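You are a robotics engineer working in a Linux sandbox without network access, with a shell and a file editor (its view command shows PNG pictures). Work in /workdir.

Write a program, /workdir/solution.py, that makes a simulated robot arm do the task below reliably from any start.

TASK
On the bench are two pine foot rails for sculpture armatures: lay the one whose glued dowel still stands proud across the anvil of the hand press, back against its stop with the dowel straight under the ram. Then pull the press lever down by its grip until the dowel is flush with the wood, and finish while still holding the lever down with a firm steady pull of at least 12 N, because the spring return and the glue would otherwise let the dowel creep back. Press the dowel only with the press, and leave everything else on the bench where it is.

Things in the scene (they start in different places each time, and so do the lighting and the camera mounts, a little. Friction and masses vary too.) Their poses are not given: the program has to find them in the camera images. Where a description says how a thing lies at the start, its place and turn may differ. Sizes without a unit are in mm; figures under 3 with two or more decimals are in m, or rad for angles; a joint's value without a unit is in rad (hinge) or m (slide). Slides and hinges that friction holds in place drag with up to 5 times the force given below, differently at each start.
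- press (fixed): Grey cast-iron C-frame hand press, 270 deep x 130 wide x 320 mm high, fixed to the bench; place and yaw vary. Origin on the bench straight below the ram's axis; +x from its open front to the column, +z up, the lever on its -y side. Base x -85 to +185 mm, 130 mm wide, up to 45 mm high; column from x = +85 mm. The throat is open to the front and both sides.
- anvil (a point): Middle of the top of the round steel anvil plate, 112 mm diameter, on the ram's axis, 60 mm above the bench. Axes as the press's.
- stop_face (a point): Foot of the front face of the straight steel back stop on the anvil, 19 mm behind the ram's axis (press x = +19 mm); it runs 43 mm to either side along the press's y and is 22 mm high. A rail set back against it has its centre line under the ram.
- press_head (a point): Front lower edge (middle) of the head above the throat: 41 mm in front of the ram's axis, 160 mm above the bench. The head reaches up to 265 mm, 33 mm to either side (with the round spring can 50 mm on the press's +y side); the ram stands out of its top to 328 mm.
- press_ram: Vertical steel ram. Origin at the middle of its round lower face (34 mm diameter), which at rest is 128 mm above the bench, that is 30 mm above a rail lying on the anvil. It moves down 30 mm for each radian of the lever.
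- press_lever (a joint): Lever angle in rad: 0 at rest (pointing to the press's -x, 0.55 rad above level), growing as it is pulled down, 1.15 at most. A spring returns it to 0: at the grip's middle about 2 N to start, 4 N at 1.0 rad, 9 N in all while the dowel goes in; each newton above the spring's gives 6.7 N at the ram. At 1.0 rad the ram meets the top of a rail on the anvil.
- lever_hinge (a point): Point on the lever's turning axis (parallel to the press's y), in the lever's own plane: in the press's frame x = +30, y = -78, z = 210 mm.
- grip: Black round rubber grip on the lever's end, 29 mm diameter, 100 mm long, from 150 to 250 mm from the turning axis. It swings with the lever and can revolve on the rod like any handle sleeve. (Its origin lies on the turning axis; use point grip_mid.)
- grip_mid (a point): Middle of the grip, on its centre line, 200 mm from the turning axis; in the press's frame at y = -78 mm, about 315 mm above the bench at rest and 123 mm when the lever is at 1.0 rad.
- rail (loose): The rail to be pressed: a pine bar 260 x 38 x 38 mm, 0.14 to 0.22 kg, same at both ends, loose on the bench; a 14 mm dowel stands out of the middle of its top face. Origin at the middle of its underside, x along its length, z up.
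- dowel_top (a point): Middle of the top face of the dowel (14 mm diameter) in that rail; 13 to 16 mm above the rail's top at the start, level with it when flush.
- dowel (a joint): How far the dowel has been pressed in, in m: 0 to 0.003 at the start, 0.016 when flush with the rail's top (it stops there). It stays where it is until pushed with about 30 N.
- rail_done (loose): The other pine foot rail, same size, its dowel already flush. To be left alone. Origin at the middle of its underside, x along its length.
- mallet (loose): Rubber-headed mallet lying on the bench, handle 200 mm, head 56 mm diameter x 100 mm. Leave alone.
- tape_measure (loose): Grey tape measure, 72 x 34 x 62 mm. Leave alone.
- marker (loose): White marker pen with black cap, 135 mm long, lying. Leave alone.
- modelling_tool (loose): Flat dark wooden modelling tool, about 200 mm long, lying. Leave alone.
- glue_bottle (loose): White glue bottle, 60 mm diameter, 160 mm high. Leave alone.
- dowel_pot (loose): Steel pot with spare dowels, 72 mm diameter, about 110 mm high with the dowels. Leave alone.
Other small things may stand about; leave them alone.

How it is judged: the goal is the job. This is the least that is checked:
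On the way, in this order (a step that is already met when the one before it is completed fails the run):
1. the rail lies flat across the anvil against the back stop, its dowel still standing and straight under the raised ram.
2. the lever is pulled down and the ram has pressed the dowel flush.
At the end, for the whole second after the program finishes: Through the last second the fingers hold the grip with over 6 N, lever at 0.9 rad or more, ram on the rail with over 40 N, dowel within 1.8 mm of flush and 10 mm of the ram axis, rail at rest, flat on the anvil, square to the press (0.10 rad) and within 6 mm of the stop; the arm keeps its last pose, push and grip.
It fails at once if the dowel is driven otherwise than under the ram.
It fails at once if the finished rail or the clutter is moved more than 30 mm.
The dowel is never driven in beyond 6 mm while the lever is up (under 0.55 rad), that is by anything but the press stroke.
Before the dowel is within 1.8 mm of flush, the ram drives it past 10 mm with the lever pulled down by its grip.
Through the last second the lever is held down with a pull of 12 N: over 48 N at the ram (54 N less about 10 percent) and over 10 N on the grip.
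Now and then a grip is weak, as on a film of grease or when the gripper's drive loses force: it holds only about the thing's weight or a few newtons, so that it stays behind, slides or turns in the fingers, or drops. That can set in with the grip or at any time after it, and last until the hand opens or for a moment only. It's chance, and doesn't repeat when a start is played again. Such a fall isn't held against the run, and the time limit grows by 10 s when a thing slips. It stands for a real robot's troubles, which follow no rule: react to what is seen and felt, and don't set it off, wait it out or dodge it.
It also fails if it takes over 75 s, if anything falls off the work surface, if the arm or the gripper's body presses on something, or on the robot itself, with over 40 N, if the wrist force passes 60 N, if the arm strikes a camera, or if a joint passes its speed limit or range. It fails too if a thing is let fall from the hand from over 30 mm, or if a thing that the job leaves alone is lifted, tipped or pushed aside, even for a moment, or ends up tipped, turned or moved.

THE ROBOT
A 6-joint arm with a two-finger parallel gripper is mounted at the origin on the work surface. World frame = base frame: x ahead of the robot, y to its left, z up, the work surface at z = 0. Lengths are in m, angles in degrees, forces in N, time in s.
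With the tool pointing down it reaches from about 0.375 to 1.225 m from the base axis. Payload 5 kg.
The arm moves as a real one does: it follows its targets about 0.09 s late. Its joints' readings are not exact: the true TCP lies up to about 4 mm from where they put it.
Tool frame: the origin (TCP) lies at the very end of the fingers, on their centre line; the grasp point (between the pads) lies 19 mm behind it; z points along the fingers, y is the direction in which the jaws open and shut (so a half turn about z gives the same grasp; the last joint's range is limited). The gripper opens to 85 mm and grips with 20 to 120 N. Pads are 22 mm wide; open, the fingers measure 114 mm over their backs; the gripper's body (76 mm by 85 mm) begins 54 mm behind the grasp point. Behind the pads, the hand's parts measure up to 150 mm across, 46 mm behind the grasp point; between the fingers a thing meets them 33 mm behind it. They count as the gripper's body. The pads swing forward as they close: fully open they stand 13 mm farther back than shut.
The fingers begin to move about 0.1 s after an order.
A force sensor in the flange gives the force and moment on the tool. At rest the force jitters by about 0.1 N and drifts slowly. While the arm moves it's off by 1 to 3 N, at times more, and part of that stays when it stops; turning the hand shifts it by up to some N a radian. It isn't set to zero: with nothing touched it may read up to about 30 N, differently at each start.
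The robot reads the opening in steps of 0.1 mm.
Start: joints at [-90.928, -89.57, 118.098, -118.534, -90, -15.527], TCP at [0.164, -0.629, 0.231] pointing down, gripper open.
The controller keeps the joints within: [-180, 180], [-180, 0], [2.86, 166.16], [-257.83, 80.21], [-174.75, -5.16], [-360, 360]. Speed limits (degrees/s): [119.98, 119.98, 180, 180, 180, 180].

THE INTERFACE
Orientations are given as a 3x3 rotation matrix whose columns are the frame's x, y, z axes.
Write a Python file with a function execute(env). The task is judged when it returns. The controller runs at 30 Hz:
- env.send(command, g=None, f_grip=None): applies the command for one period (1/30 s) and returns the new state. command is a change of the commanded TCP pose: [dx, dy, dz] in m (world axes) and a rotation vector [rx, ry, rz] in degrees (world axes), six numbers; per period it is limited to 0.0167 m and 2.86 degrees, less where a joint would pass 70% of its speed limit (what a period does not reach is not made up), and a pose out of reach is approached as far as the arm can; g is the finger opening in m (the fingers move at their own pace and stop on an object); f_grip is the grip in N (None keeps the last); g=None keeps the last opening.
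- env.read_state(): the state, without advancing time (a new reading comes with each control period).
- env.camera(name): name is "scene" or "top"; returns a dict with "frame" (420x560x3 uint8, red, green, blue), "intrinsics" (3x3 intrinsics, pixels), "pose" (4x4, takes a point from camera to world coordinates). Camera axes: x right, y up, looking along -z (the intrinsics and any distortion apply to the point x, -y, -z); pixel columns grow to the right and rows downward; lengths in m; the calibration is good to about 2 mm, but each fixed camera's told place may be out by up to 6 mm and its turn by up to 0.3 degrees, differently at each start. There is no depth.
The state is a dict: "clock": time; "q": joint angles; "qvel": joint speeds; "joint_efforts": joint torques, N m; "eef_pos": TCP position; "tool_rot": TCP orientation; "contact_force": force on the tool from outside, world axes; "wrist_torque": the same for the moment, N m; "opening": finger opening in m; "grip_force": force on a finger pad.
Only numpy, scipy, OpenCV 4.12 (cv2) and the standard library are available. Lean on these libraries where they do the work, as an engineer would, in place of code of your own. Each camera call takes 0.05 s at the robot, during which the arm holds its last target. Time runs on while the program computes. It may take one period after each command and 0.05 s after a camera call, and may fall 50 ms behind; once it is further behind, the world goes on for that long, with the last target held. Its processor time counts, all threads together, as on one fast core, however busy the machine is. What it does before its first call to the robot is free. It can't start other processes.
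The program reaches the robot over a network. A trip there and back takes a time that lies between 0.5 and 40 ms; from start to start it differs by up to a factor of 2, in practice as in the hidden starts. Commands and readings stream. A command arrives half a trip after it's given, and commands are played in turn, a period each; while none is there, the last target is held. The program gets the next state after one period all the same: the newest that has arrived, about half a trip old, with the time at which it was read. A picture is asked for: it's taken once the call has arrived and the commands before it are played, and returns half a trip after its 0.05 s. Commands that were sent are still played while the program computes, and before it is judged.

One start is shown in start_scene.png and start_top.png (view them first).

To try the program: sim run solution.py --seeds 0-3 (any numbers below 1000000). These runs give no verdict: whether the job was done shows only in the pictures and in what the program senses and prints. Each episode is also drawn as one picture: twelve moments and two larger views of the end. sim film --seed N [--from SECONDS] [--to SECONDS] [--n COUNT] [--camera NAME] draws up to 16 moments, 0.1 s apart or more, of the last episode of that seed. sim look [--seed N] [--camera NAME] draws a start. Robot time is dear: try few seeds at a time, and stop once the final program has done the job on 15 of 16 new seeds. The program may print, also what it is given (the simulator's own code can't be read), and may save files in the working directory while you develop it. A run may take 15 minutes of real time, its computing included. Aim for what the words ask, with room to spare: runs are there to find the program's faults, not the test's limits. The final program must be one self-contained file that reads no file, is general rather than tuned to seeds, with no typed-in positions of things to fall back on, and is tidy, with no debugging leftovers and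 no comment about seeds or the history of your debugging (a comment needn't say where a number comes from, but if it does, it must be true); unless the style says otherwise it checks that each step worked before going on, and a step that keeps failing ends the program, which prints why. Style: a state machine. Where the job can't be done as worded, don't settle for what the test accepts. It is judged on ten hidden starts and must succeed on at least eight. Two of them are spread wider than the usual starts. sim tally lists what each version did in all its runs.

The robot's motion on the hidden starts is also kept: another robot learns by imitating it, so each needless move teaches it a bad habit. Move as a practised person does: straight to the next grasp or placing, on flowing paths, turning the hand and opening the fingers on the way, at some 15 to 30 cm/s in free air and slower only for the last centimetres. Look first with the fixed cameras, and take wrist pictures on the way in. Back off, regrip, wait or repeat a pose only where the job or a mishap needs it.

View /workdir/start_scene.png

View /workdir/start_top.png

```bash
cd /workdir; ls -la; sim --help; sim run --help; sim look --help; sim film --help; python3 -V; nproc
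```

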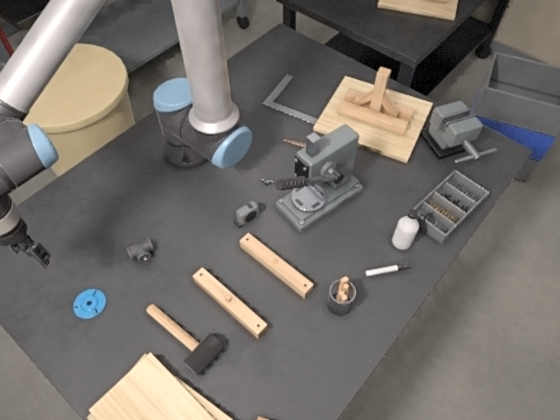

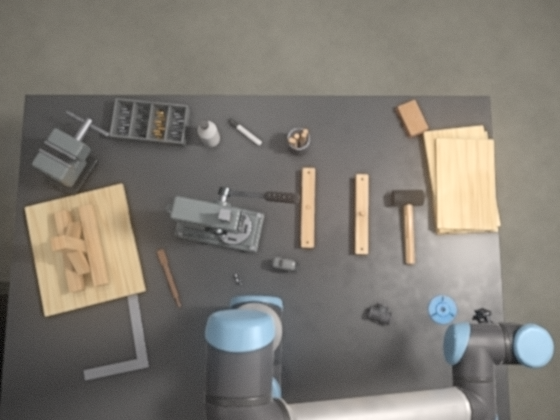

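```text
total 600
drwxr-xr-x  3 agent agent   4096 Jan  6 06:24 .
drwxr-xr-x 23 root  root    4096 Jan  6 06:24 ..
drwxr-xr-x  2 agent agent   4096 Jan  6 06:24 pics
-rw-r--r--  1 agent agent 318283 Jan  1  1970 start_scene.png
-rw-r--r--  1 agent agent 281982 Jan  1  1970 start_top.png
usage: sim [-h] {run,look,film,tally} ...

positional arguments:
  {run,look,film,tally}

options:
  -h, --help            show this help message and exit
usage: sim run [-h] [--seeds SEEDS] [--film] program

positional arguments:
  program

options:
  -h, --help     show this help message and exit
  --seeds SEEDS
  --film
usage: sim look [-h] [--seed SEED] [--camera CAMERA]

options:
  -h, --help       show this help message and exit
  --seed SEED
  --camera CAMERA
usage: sim film [-h] [--seed SEED] [--from START] [--to STOP] [--n N]
                [--camera CAMERA]

options:
  -h, --help       show this help message and exit
  --seed SEED
  --from START
  --to STOP
  --n N
  --camera CAMERA
Python 3.13.15
4
```

```bash
cd /workdir; mkdir -p data; cat > cap.py <<'E'
import numpy as np, pickle, time, os
def execute(env):
    s=env.read_state()
    d={'state':s}
    for n in ('top','scene'):
        d[n]=env.camera(n)
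    d['top2']=env.camera('top'); d['scene2']=env.camera('scene')
    k=len(os.listdir('/workdir/data'))
    pickle.dump(d,open('/workdir/data/c%03d.pkl'%k,'wb'))
    np.set_printoptions(precision=4,suppress=True)
    print(k,s)
    for n in ('top','scene'):
        print({a:b for a,b in d[n].items() if a!='frame'})
E
sim run cap.py --seeds 0-1; ls -la data pics; sim look --seed 2; sim tally; pip list 2>/dev/null
```

```text
seed 0: ran (1.56 s)
  peaks (forces smoothed over 0.04 s; joint_speed as a share of its limit): {'wrist_N': 0.04, 'joint_speed': 0.0}
  printed:
    1 {'clock': 0.0, 'q': array([ -90.9299,  -89.5713,  118.1009, -118.5329,  -90.0002,  -15.5311]), 'qvel': array([ 0.0311, -0.0223, -0.0714, -0.0192, -0.0629,  0.0065]), 'joint_efforts': array([  0.0103, -41.9342, -41.3617,  -4.1189,   0.0061,   0.0023]), 'eef_pos': array([ 0.1638, -0.629 ,  0.2313]), 'tool_rot': array([[ 0.2521, -0.9677, -0.    ],
           [-0.9677, -0.2521, -0.0001],
           [ 0.0001,  0.    , -1.    ]]), 'contact_force': array([  3.7405,   7.0371, -11.7774]), 'wrist_torque': array([ 0.2432, -0.0133,  0.0702]), 'grip_force': 0.0, 'opening': 0.08544500000000001}
    {'intrinsics': array([[528.9775,   0.    , 290.2793],
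           [  0.    , 528.9775, 209.0373],
           [  0.    ,   0.    ,   1.    ]]), 'pose': array([[-0.0073,  0.9832, -0.1826,  0.2581],
           [-1.    , -0.007 ,  0.002 , -0.102 ],
           [ 0.0007,  0.1826,  0.9832,  1.7077],
           [ 0.    ,  0.    ,  0.    ,  1.    ]])}
    {'intrinsics': array([[467.3375,   0.    , 279.3106],
           [  0.    , 467.3375, 210.7558],
           [  0.    ,   0.    ,   1.    ]]), 'pose': array([[ 0.7615, -0.5378,  0.3618,  0.9967],
           [ 0.6482,  0.6309, -0.4264, -0.6443],
           [ 0.001 ,  0.5592,  0.829 ,  1.2668],
           [ 0.    ,  0.    ,  0.    ,  1.    ]])}
seed 1: ran (1.55 s)
  peaks (forces smoothed over 0.04 s; joint_speed as a share of its limit): {'wrist_N': 0.04, 'joint_speed': 0.0}
  printed:
    0 {'clock': 0.0, 'q': array([ -90.9281,  -89.5697,  118.0984, -118.5348,  -89.9997,  -15.5263]), 'qvel': array([-0.0045,  0.0028, -0.0638,  0.0001,  0.0361,  0.0514]), 'joint_efforts': array([  0.0117, -41.9422, -41.3587,  -4.118 ,   0.0128,   0.0055]), 'eef_pos': array([ 0.1638, -0.629 ,  0.2313]), 'tool_rot': array([[ 0.252 , -0.9677,  0.    ],
           [-0.9677, -0.252 , -0.0001],
           [ 0.0001,  0.    , -1.    ]]), 'contact_force': array([ 1.0059, -6.8172, -3.0399]), 'wrist_torque': array([ 0.0245, -0.0014,  0.0248]), 'grip_force': 0.0, 'opening': 0.08544500000000001}
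    {'intrinsics': array([[528.9775,   0.    , 290.2793],
           [  0.    , 528.9775, 209.0373],
           [  0.    ,   0.    ,   1.    ]]), 'pose': array([[-0.0198,  0.9819, -0.1885,  0.2406],
           [-0.9998, -0.0206, -0.0019, -0.0914],
           [-0.0057,  0.1884,  0.9821,  1.7287],
           [ 0.    ,  0.    ,  0.    ,  1.    ]])}
    {'intrinsics': array([[467.3375,   0.    , 279.3106],
           [  0.    , 467.3375, 210.7558],
           [  0.    ,   0.    ,   1.    ]]), 'pose': array([[ 0.7728, -0.5182,  0.3664,  0.9995],
           [ 0.6346,  0.6251, -0.4545, -0.6657],
           [ 0.0065,  0.5838,  0.8119,  1.2284],
           [ 0.    ,  0.    ,  0.    ,  1.    ]])}
2 run
data:
total 5528
drwxr-xr-x 2 agent agent    4096 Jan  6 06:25 .
drwxr-xr-x 4 agent agent    4096 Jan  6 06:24 ..
-rw-r--r-- 1 agent agent 2824547 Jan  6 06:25 c000.pkl
-rw-r--r-- 1 agent agent 2824547 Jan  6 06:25 c001.pkl

pics:
total 8
drwxr-xr-x 2 agent agent 4096 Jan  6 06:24 .
drwxr-xr-x 4 agent agent 4096 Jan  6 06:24 ..
picture: /workdir/pics/look_1.png
version 1, cap.py: 2 runs, on seeds 0-1; peak wrist force 0 N, highest fall 0 mm, largest shift of a thing to be left alone 0 mm
The program as it stands hasn't run.
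```

```bash
cd /workdir; python3 -c "
import cv2,pickle,numpy as np
im=cv2.imread('pics/look_1.png');print(im.shape)
for k in (0,1):
  d=pickle.load(open('data/c%03d.pkl'%k,'rb'))
  for n in ('top','scene'):
    cv2.imwrite('pics/%s%d.png'%(n,k),cv2.resize(d[n]['frame'][...,::-1],None,fx=3,fy=3,interpolation=cv2.INTER_CUBIC))
    print(np.std(d[n]['frame'].astype(float)-d[n+'2']['frame']))
"; python3 -c "import matplotlib"; python3 -c "import scipy;print(scipy.__version__)"; lscpu | head -20
```

View /workdir/pics/look_1.png

View /workdir/pics/top0.png

View /workdir/pics/scene0.png

```text
(420, 560, 3)
2.38048315184506
2.34616160700346
2.361452393084035
2.299790264199486
1.16.1
Traceback (most recent call last):
  File "<string>", line 1, in <module>
    import matplotlib
ModuleNotFoundError: No module named 'matplotlib'
bash: lscpu: command not found
```

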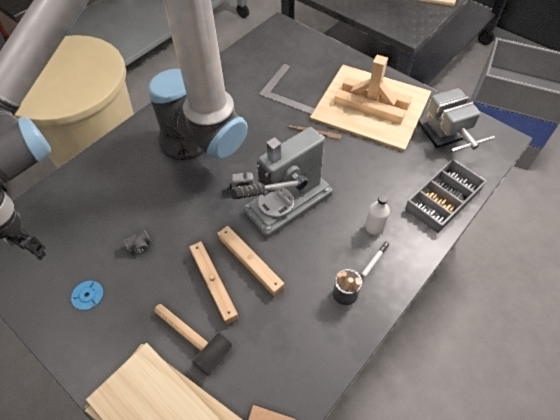

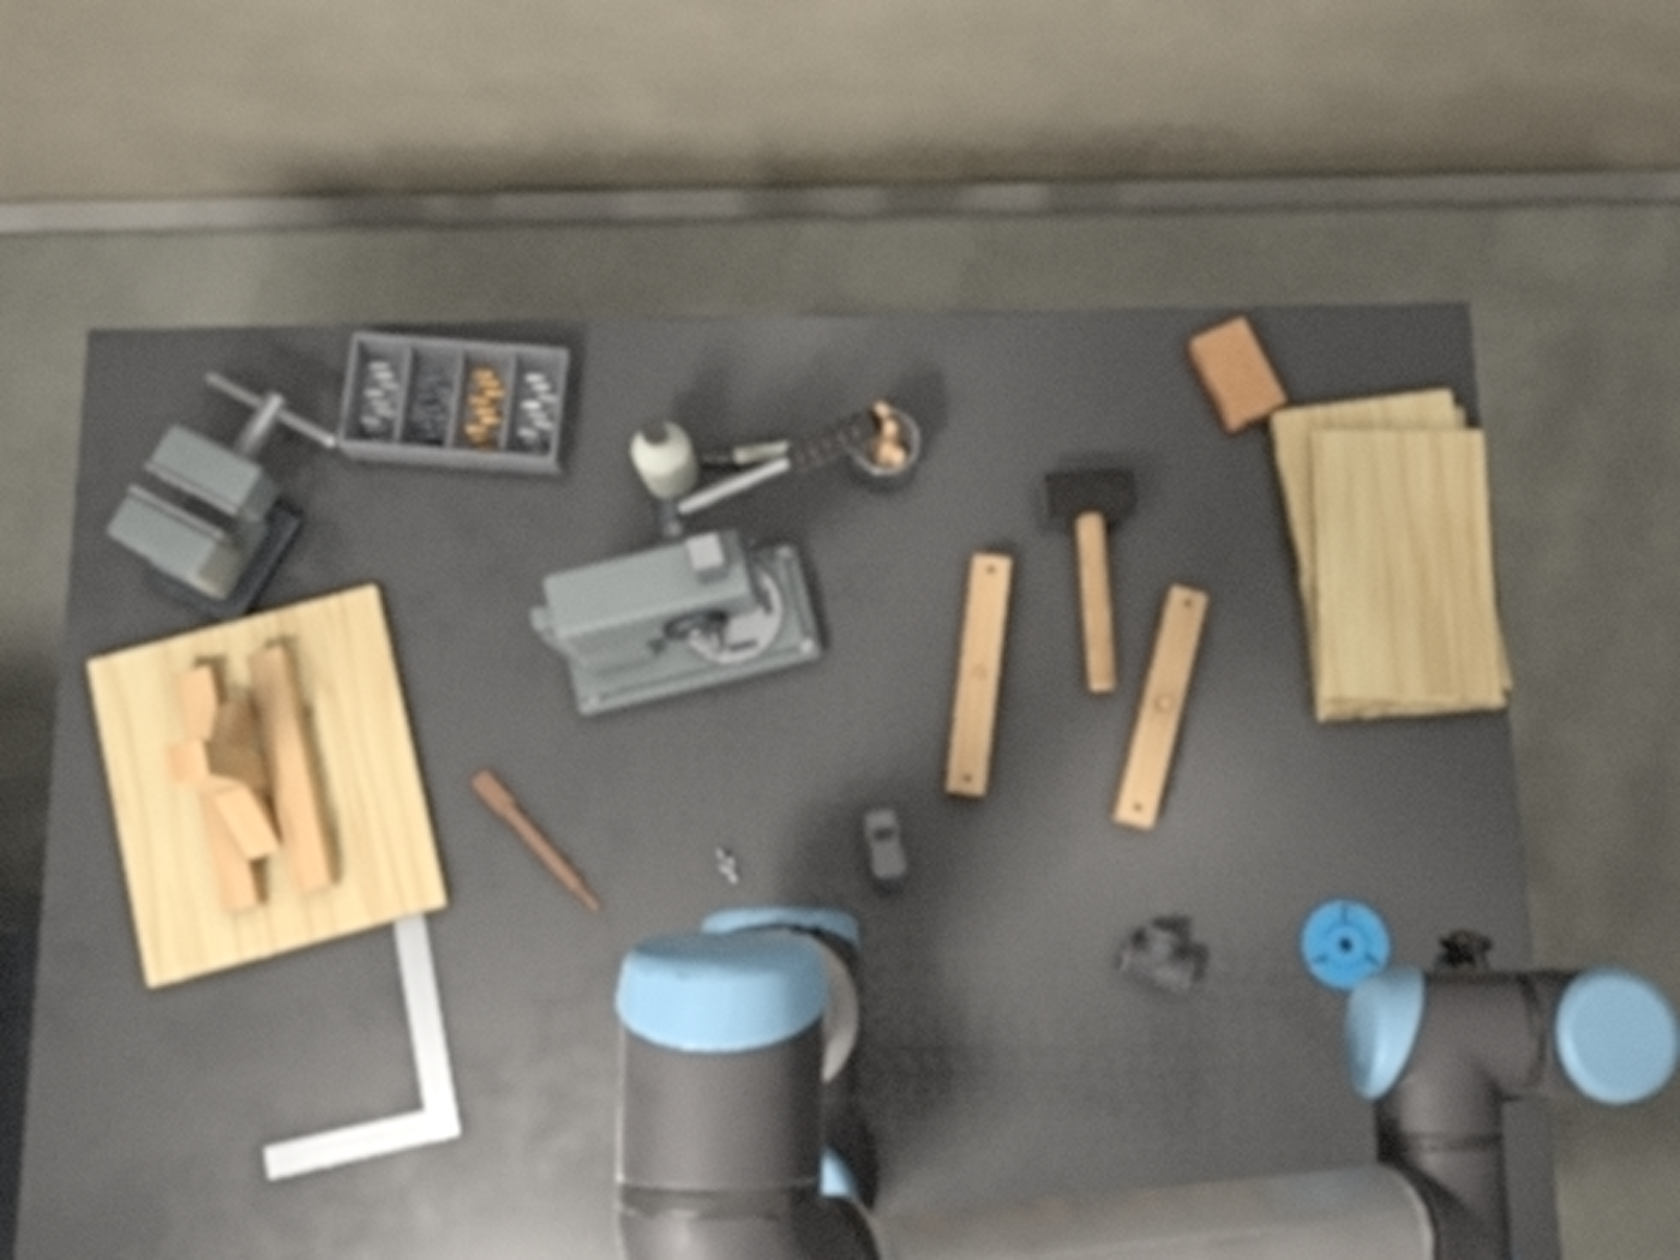

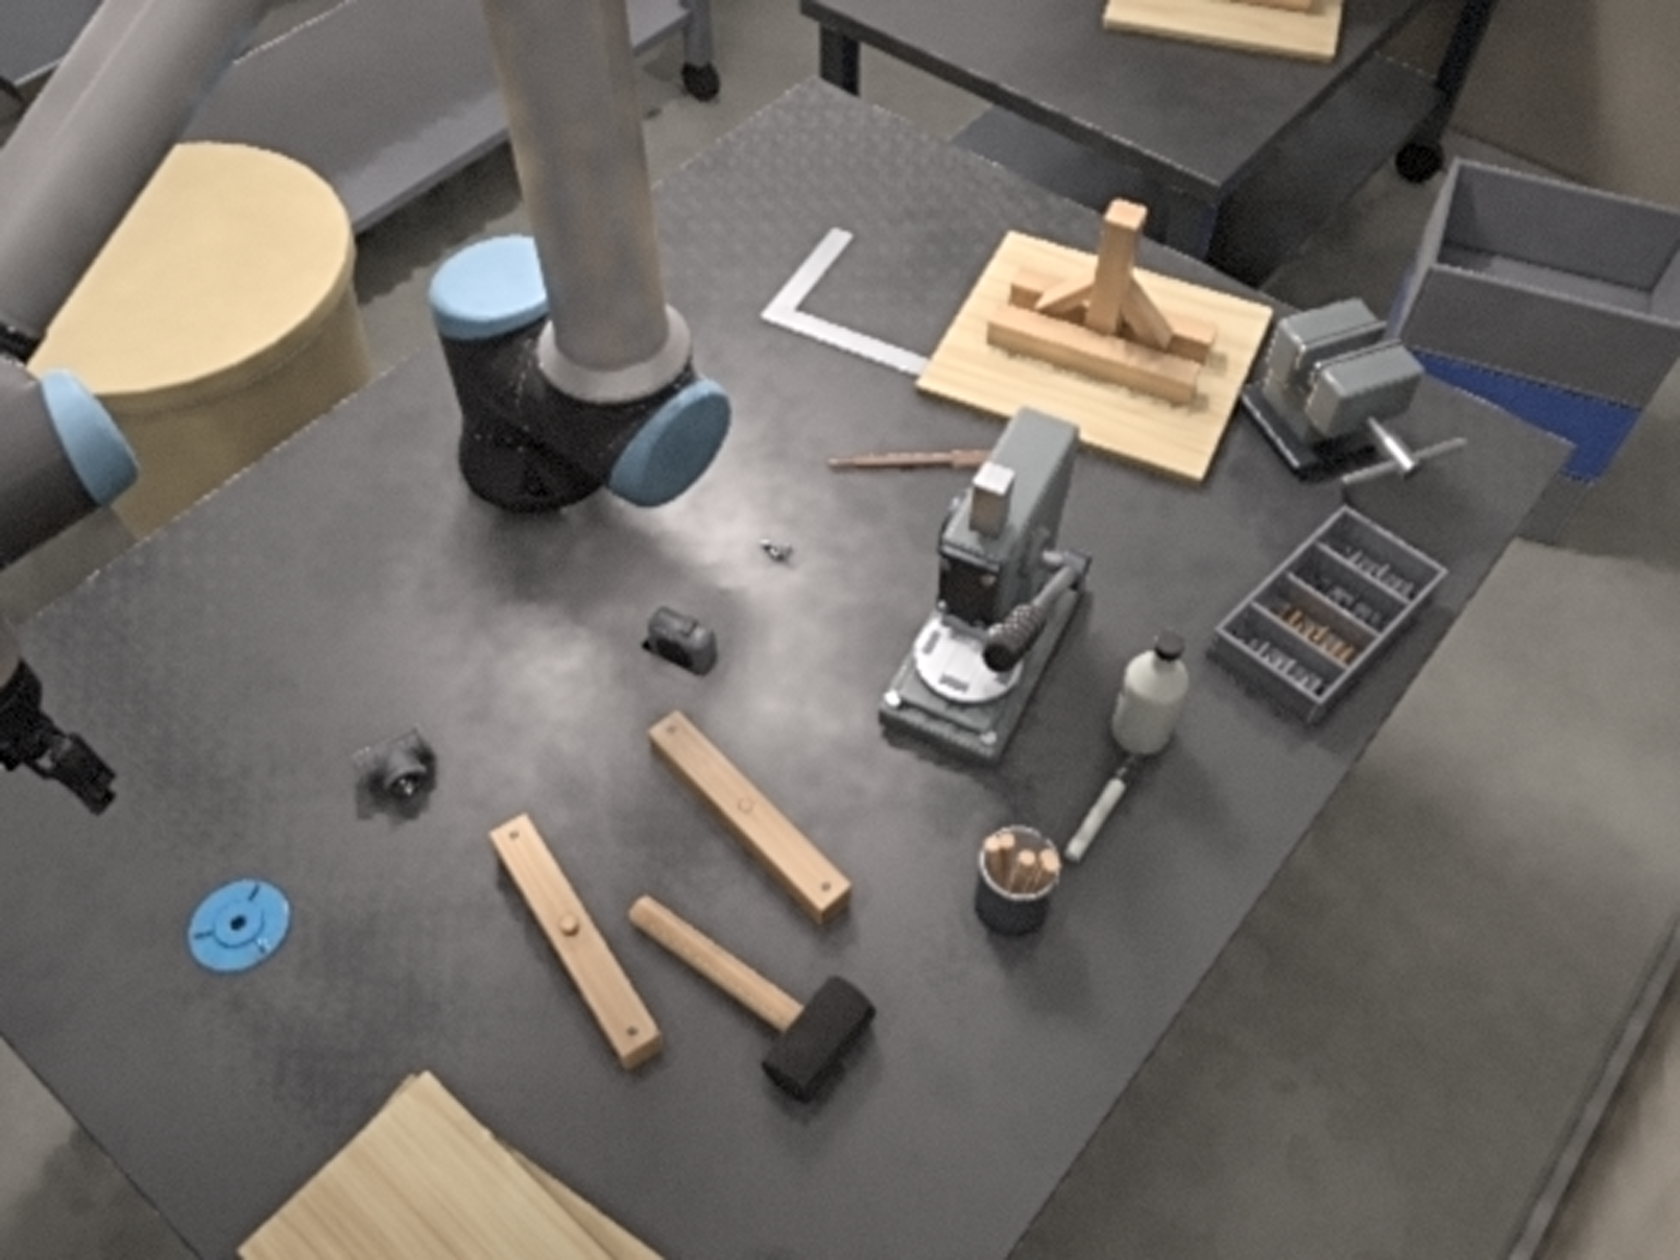

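```bash
cd /workdir; cat > cap.py <<'E'
import numpy as np, pickle, time, os
def execute(env):
    d={'state':env.read_state()}
    for n in ('top','scene'):
        d[n]=env.camera(n)
    k='%d'%(abs(d['top']['pose'][0,3]*1e6))
    pickle.dump(d,open('/workdir/data/c%s.pkl'%k,'wb'))
    print('KEY',k)
E
mv data/c001.pkl data/s0.pkl; mv data/c000.pkl data/s1.pkl
sim run cap.py --seeds 2-15 > cap.log; python3 - <<'E'
import re,os,pickle,cv2,numpy as np
for s,k in re.findall(r'seed (\d+):.*?KEY (\d+)',open('cap.log').read(),re.S): os.rename(f'data/c{k}.pkl',f'data/s{s}.pkl')
for n in ('top','scene'):
    ims=[pickle.load(open(f'data/s{s}.pkl','rb'))[n]['frame'][...,::-1] for s in range(16)]
    ims=[i[60:350,90:490] if n=='top' else i[80:400,90:490] for i in ims]
    cv2.imwrite(f'pics/all_{n}.png',np.vstack([np.hstack(ims[i:i+4]) for i in range(0,16,4)]))
E
```

View /workdir/pics/all_top.png

View /workdir/pics/all_scene.png

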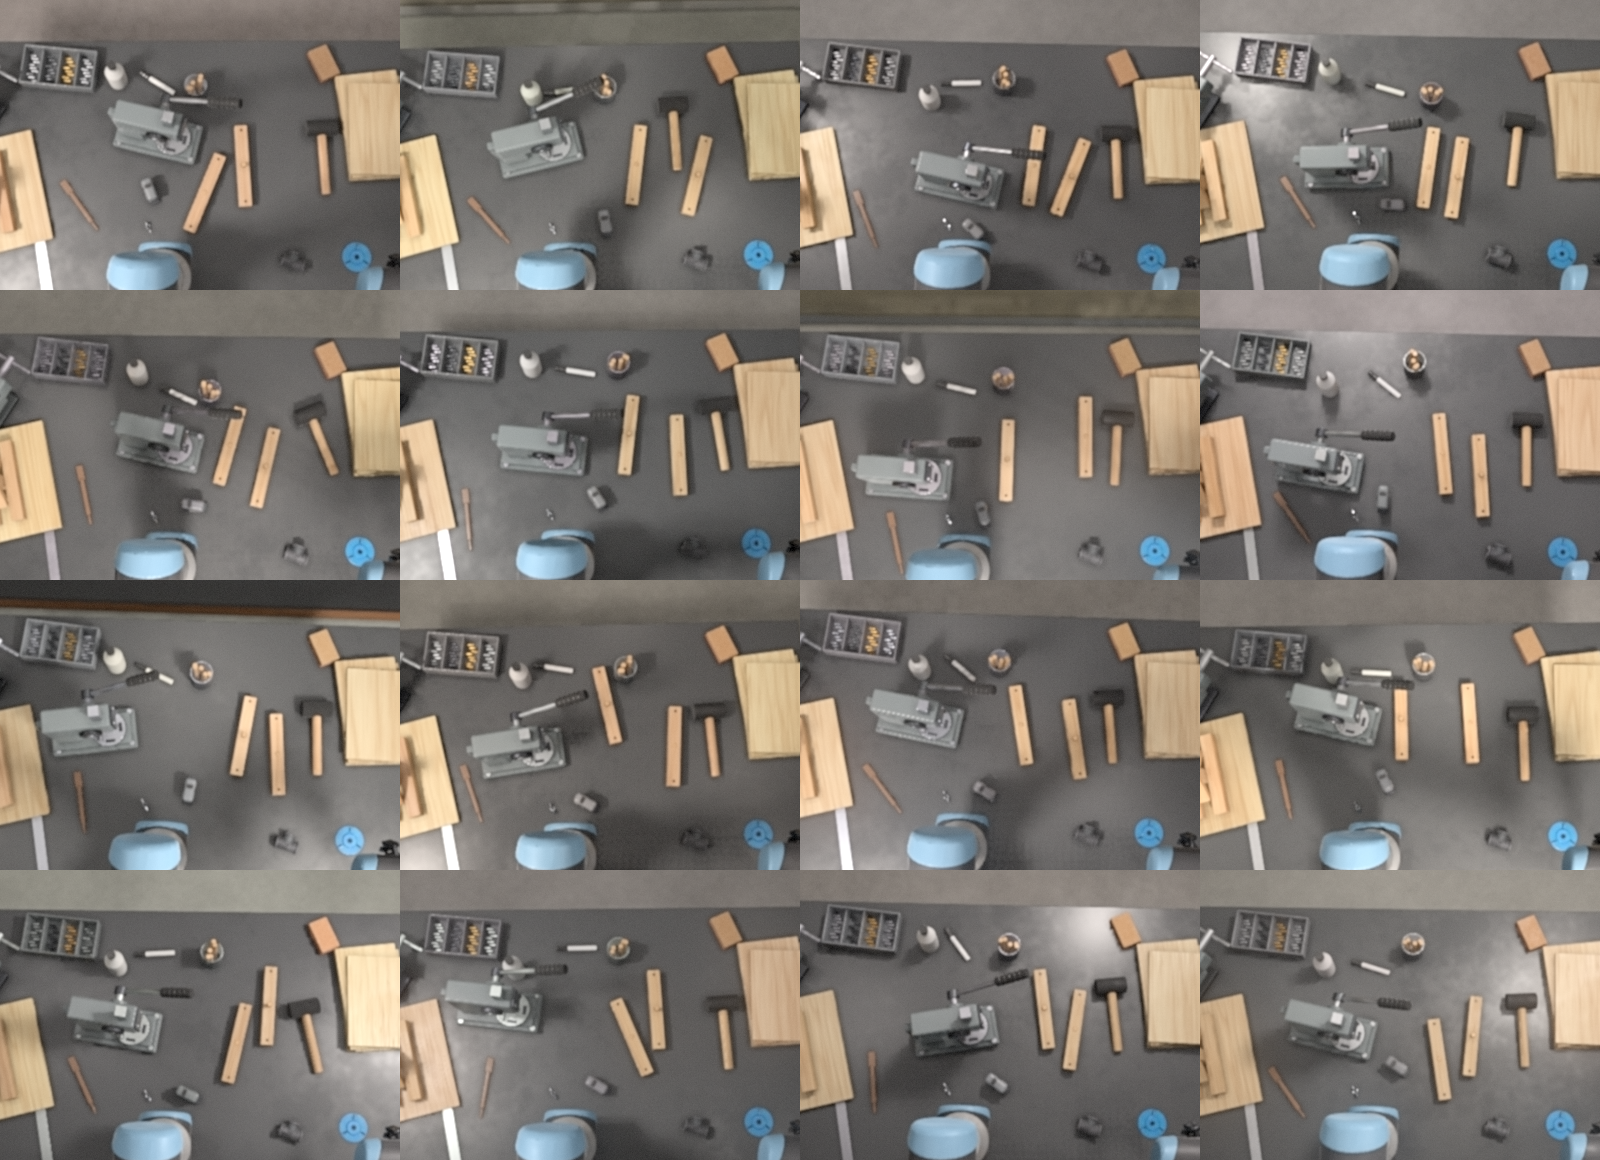

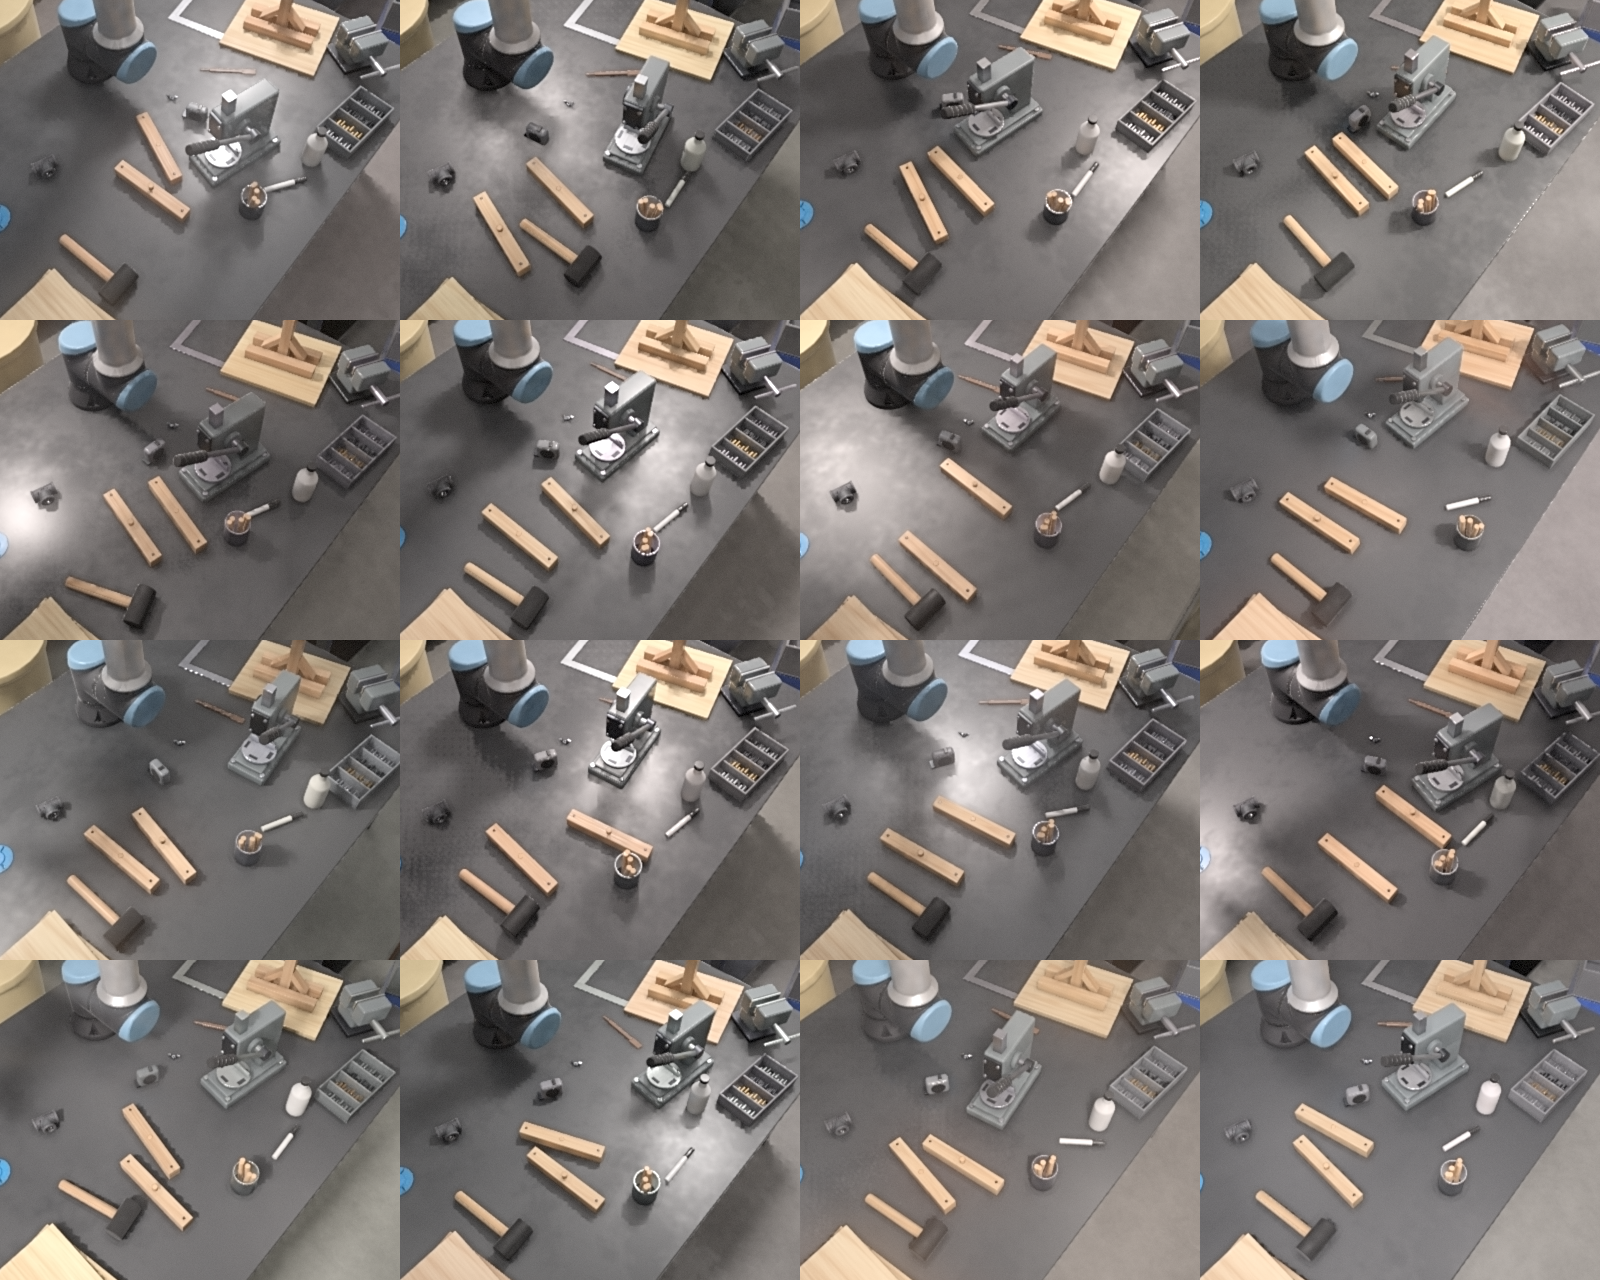

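```bash
cd /workdir; cat > util.py <<'E'
import pickle,cv2,numpy as np
np.set_printoptions(precision=4,suppress=True,linewidth=160)
def load(s): return pickle.load(open(f'/workdir/data/s{s}.pkl','rb'))
def proj(c,P):
    T=c['pose'];K=c['intrinsics'];p=(np.asarray(P)-T[:3,3])@T[:3,:3]
    return np.stack([K[0,2]+K[0,0]*p[...,0]/-p[...,2],K[1,2]+K[1,1]*p[...,1]/p[...,2]],-1)
def back(c,uv,z):
    T=c['pose'];K=c['intrinsics'];uv=np.asarray(uv,float)
    d=np.stack([(uv[...,0]-K[0,2])/K[0,0],-(uv[...,1]-K[1,2])/K[1,1],-np.ones(uv.shape[:-1])],-1)@T[:3,:3].T
    return T[:3,3]+d*((z-T[2,3])/d[...,2])[...,None]
E
python3 - <<'E'
from util import *
C={1:((228,198),(330,195)),5:((237,217),(308,182)),7:((203,228),(318,157)),9:((207,227),(315,165)),13:((185,192),(360,170)),2:((250,235),(285,178))}
rows=[]
for n,i in (('top',0),('scene',1)):
  t=[]
  for s,c in C.items():
    u,v=c[i];f=load(s)[n]['frame'][...,::-1]
    f=f[v-65:v+65,u-65:u+65]
    f=(255*(f/255.)**0.8).astype(np.uint8)
    t.append(cv2.resize(f,None,fx=5,fy=5,interpolation=cv2.INTER_CUBIC))
  cv2.imwrite(f'pics/z{n}.png',np.vstack([np.hstack(t[:3]),np.hstack(t[3:])]))
def fk(q,d1=.1807,a2=-.6127,a3=-.57155,d4=.17415,d5=.11985,d6=.11655):
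    T=np.eye(4)
    for th,d,a,al in zip(np.radians(q),[d1,0,0,d4,d5,d6],[0,a2,a3,0,0,0],np.radians([90,0,0,90,-90,0])):
        c,s,ca,sa=np.cos(th),np.sin(th),np.cos(al),np.sin(al)
        T=T@np.array([[c,-s*ca,s*sa,a*c],[s,c*ca,-c*sa,a*s],[0,sa,ca,d],[0,0,0,1]])
    return T
s=load(0)['state'];print(fk(s['q']),fk(s['q'],.1273,-.612,-.5723,.163941,.1157,.0922),s['eef_pos'],s['tool_rot'])
E
```

View /workdir/pics/ztop.png

View /workdir/pics/zscene.png

```text
[[ 0.9677  0.2521  0.     -0.164 ]
 [ 0.2521 -0.9677  0.0001  0.6293]
 [ 0.     -0.0001 -1.      0.4039]
 [ 0.      0.      0.      1.    ]] [[ 0.9677  0.2521  0.     -0.1538]
 [ 0.2521 -0.9677  0.0001  0.6257]
 [ 0.     -0.0001 -1.      0.3738]
 [ 0.      0.      0.      1.    ]] [ 0.1638 -0.629   0.2313] [[ 0.2521 -0.9677 -0.    ]
 [-0.9677 -0.2521 -0.0001]
 [ 0.0001  0.     -1.    ]]
```

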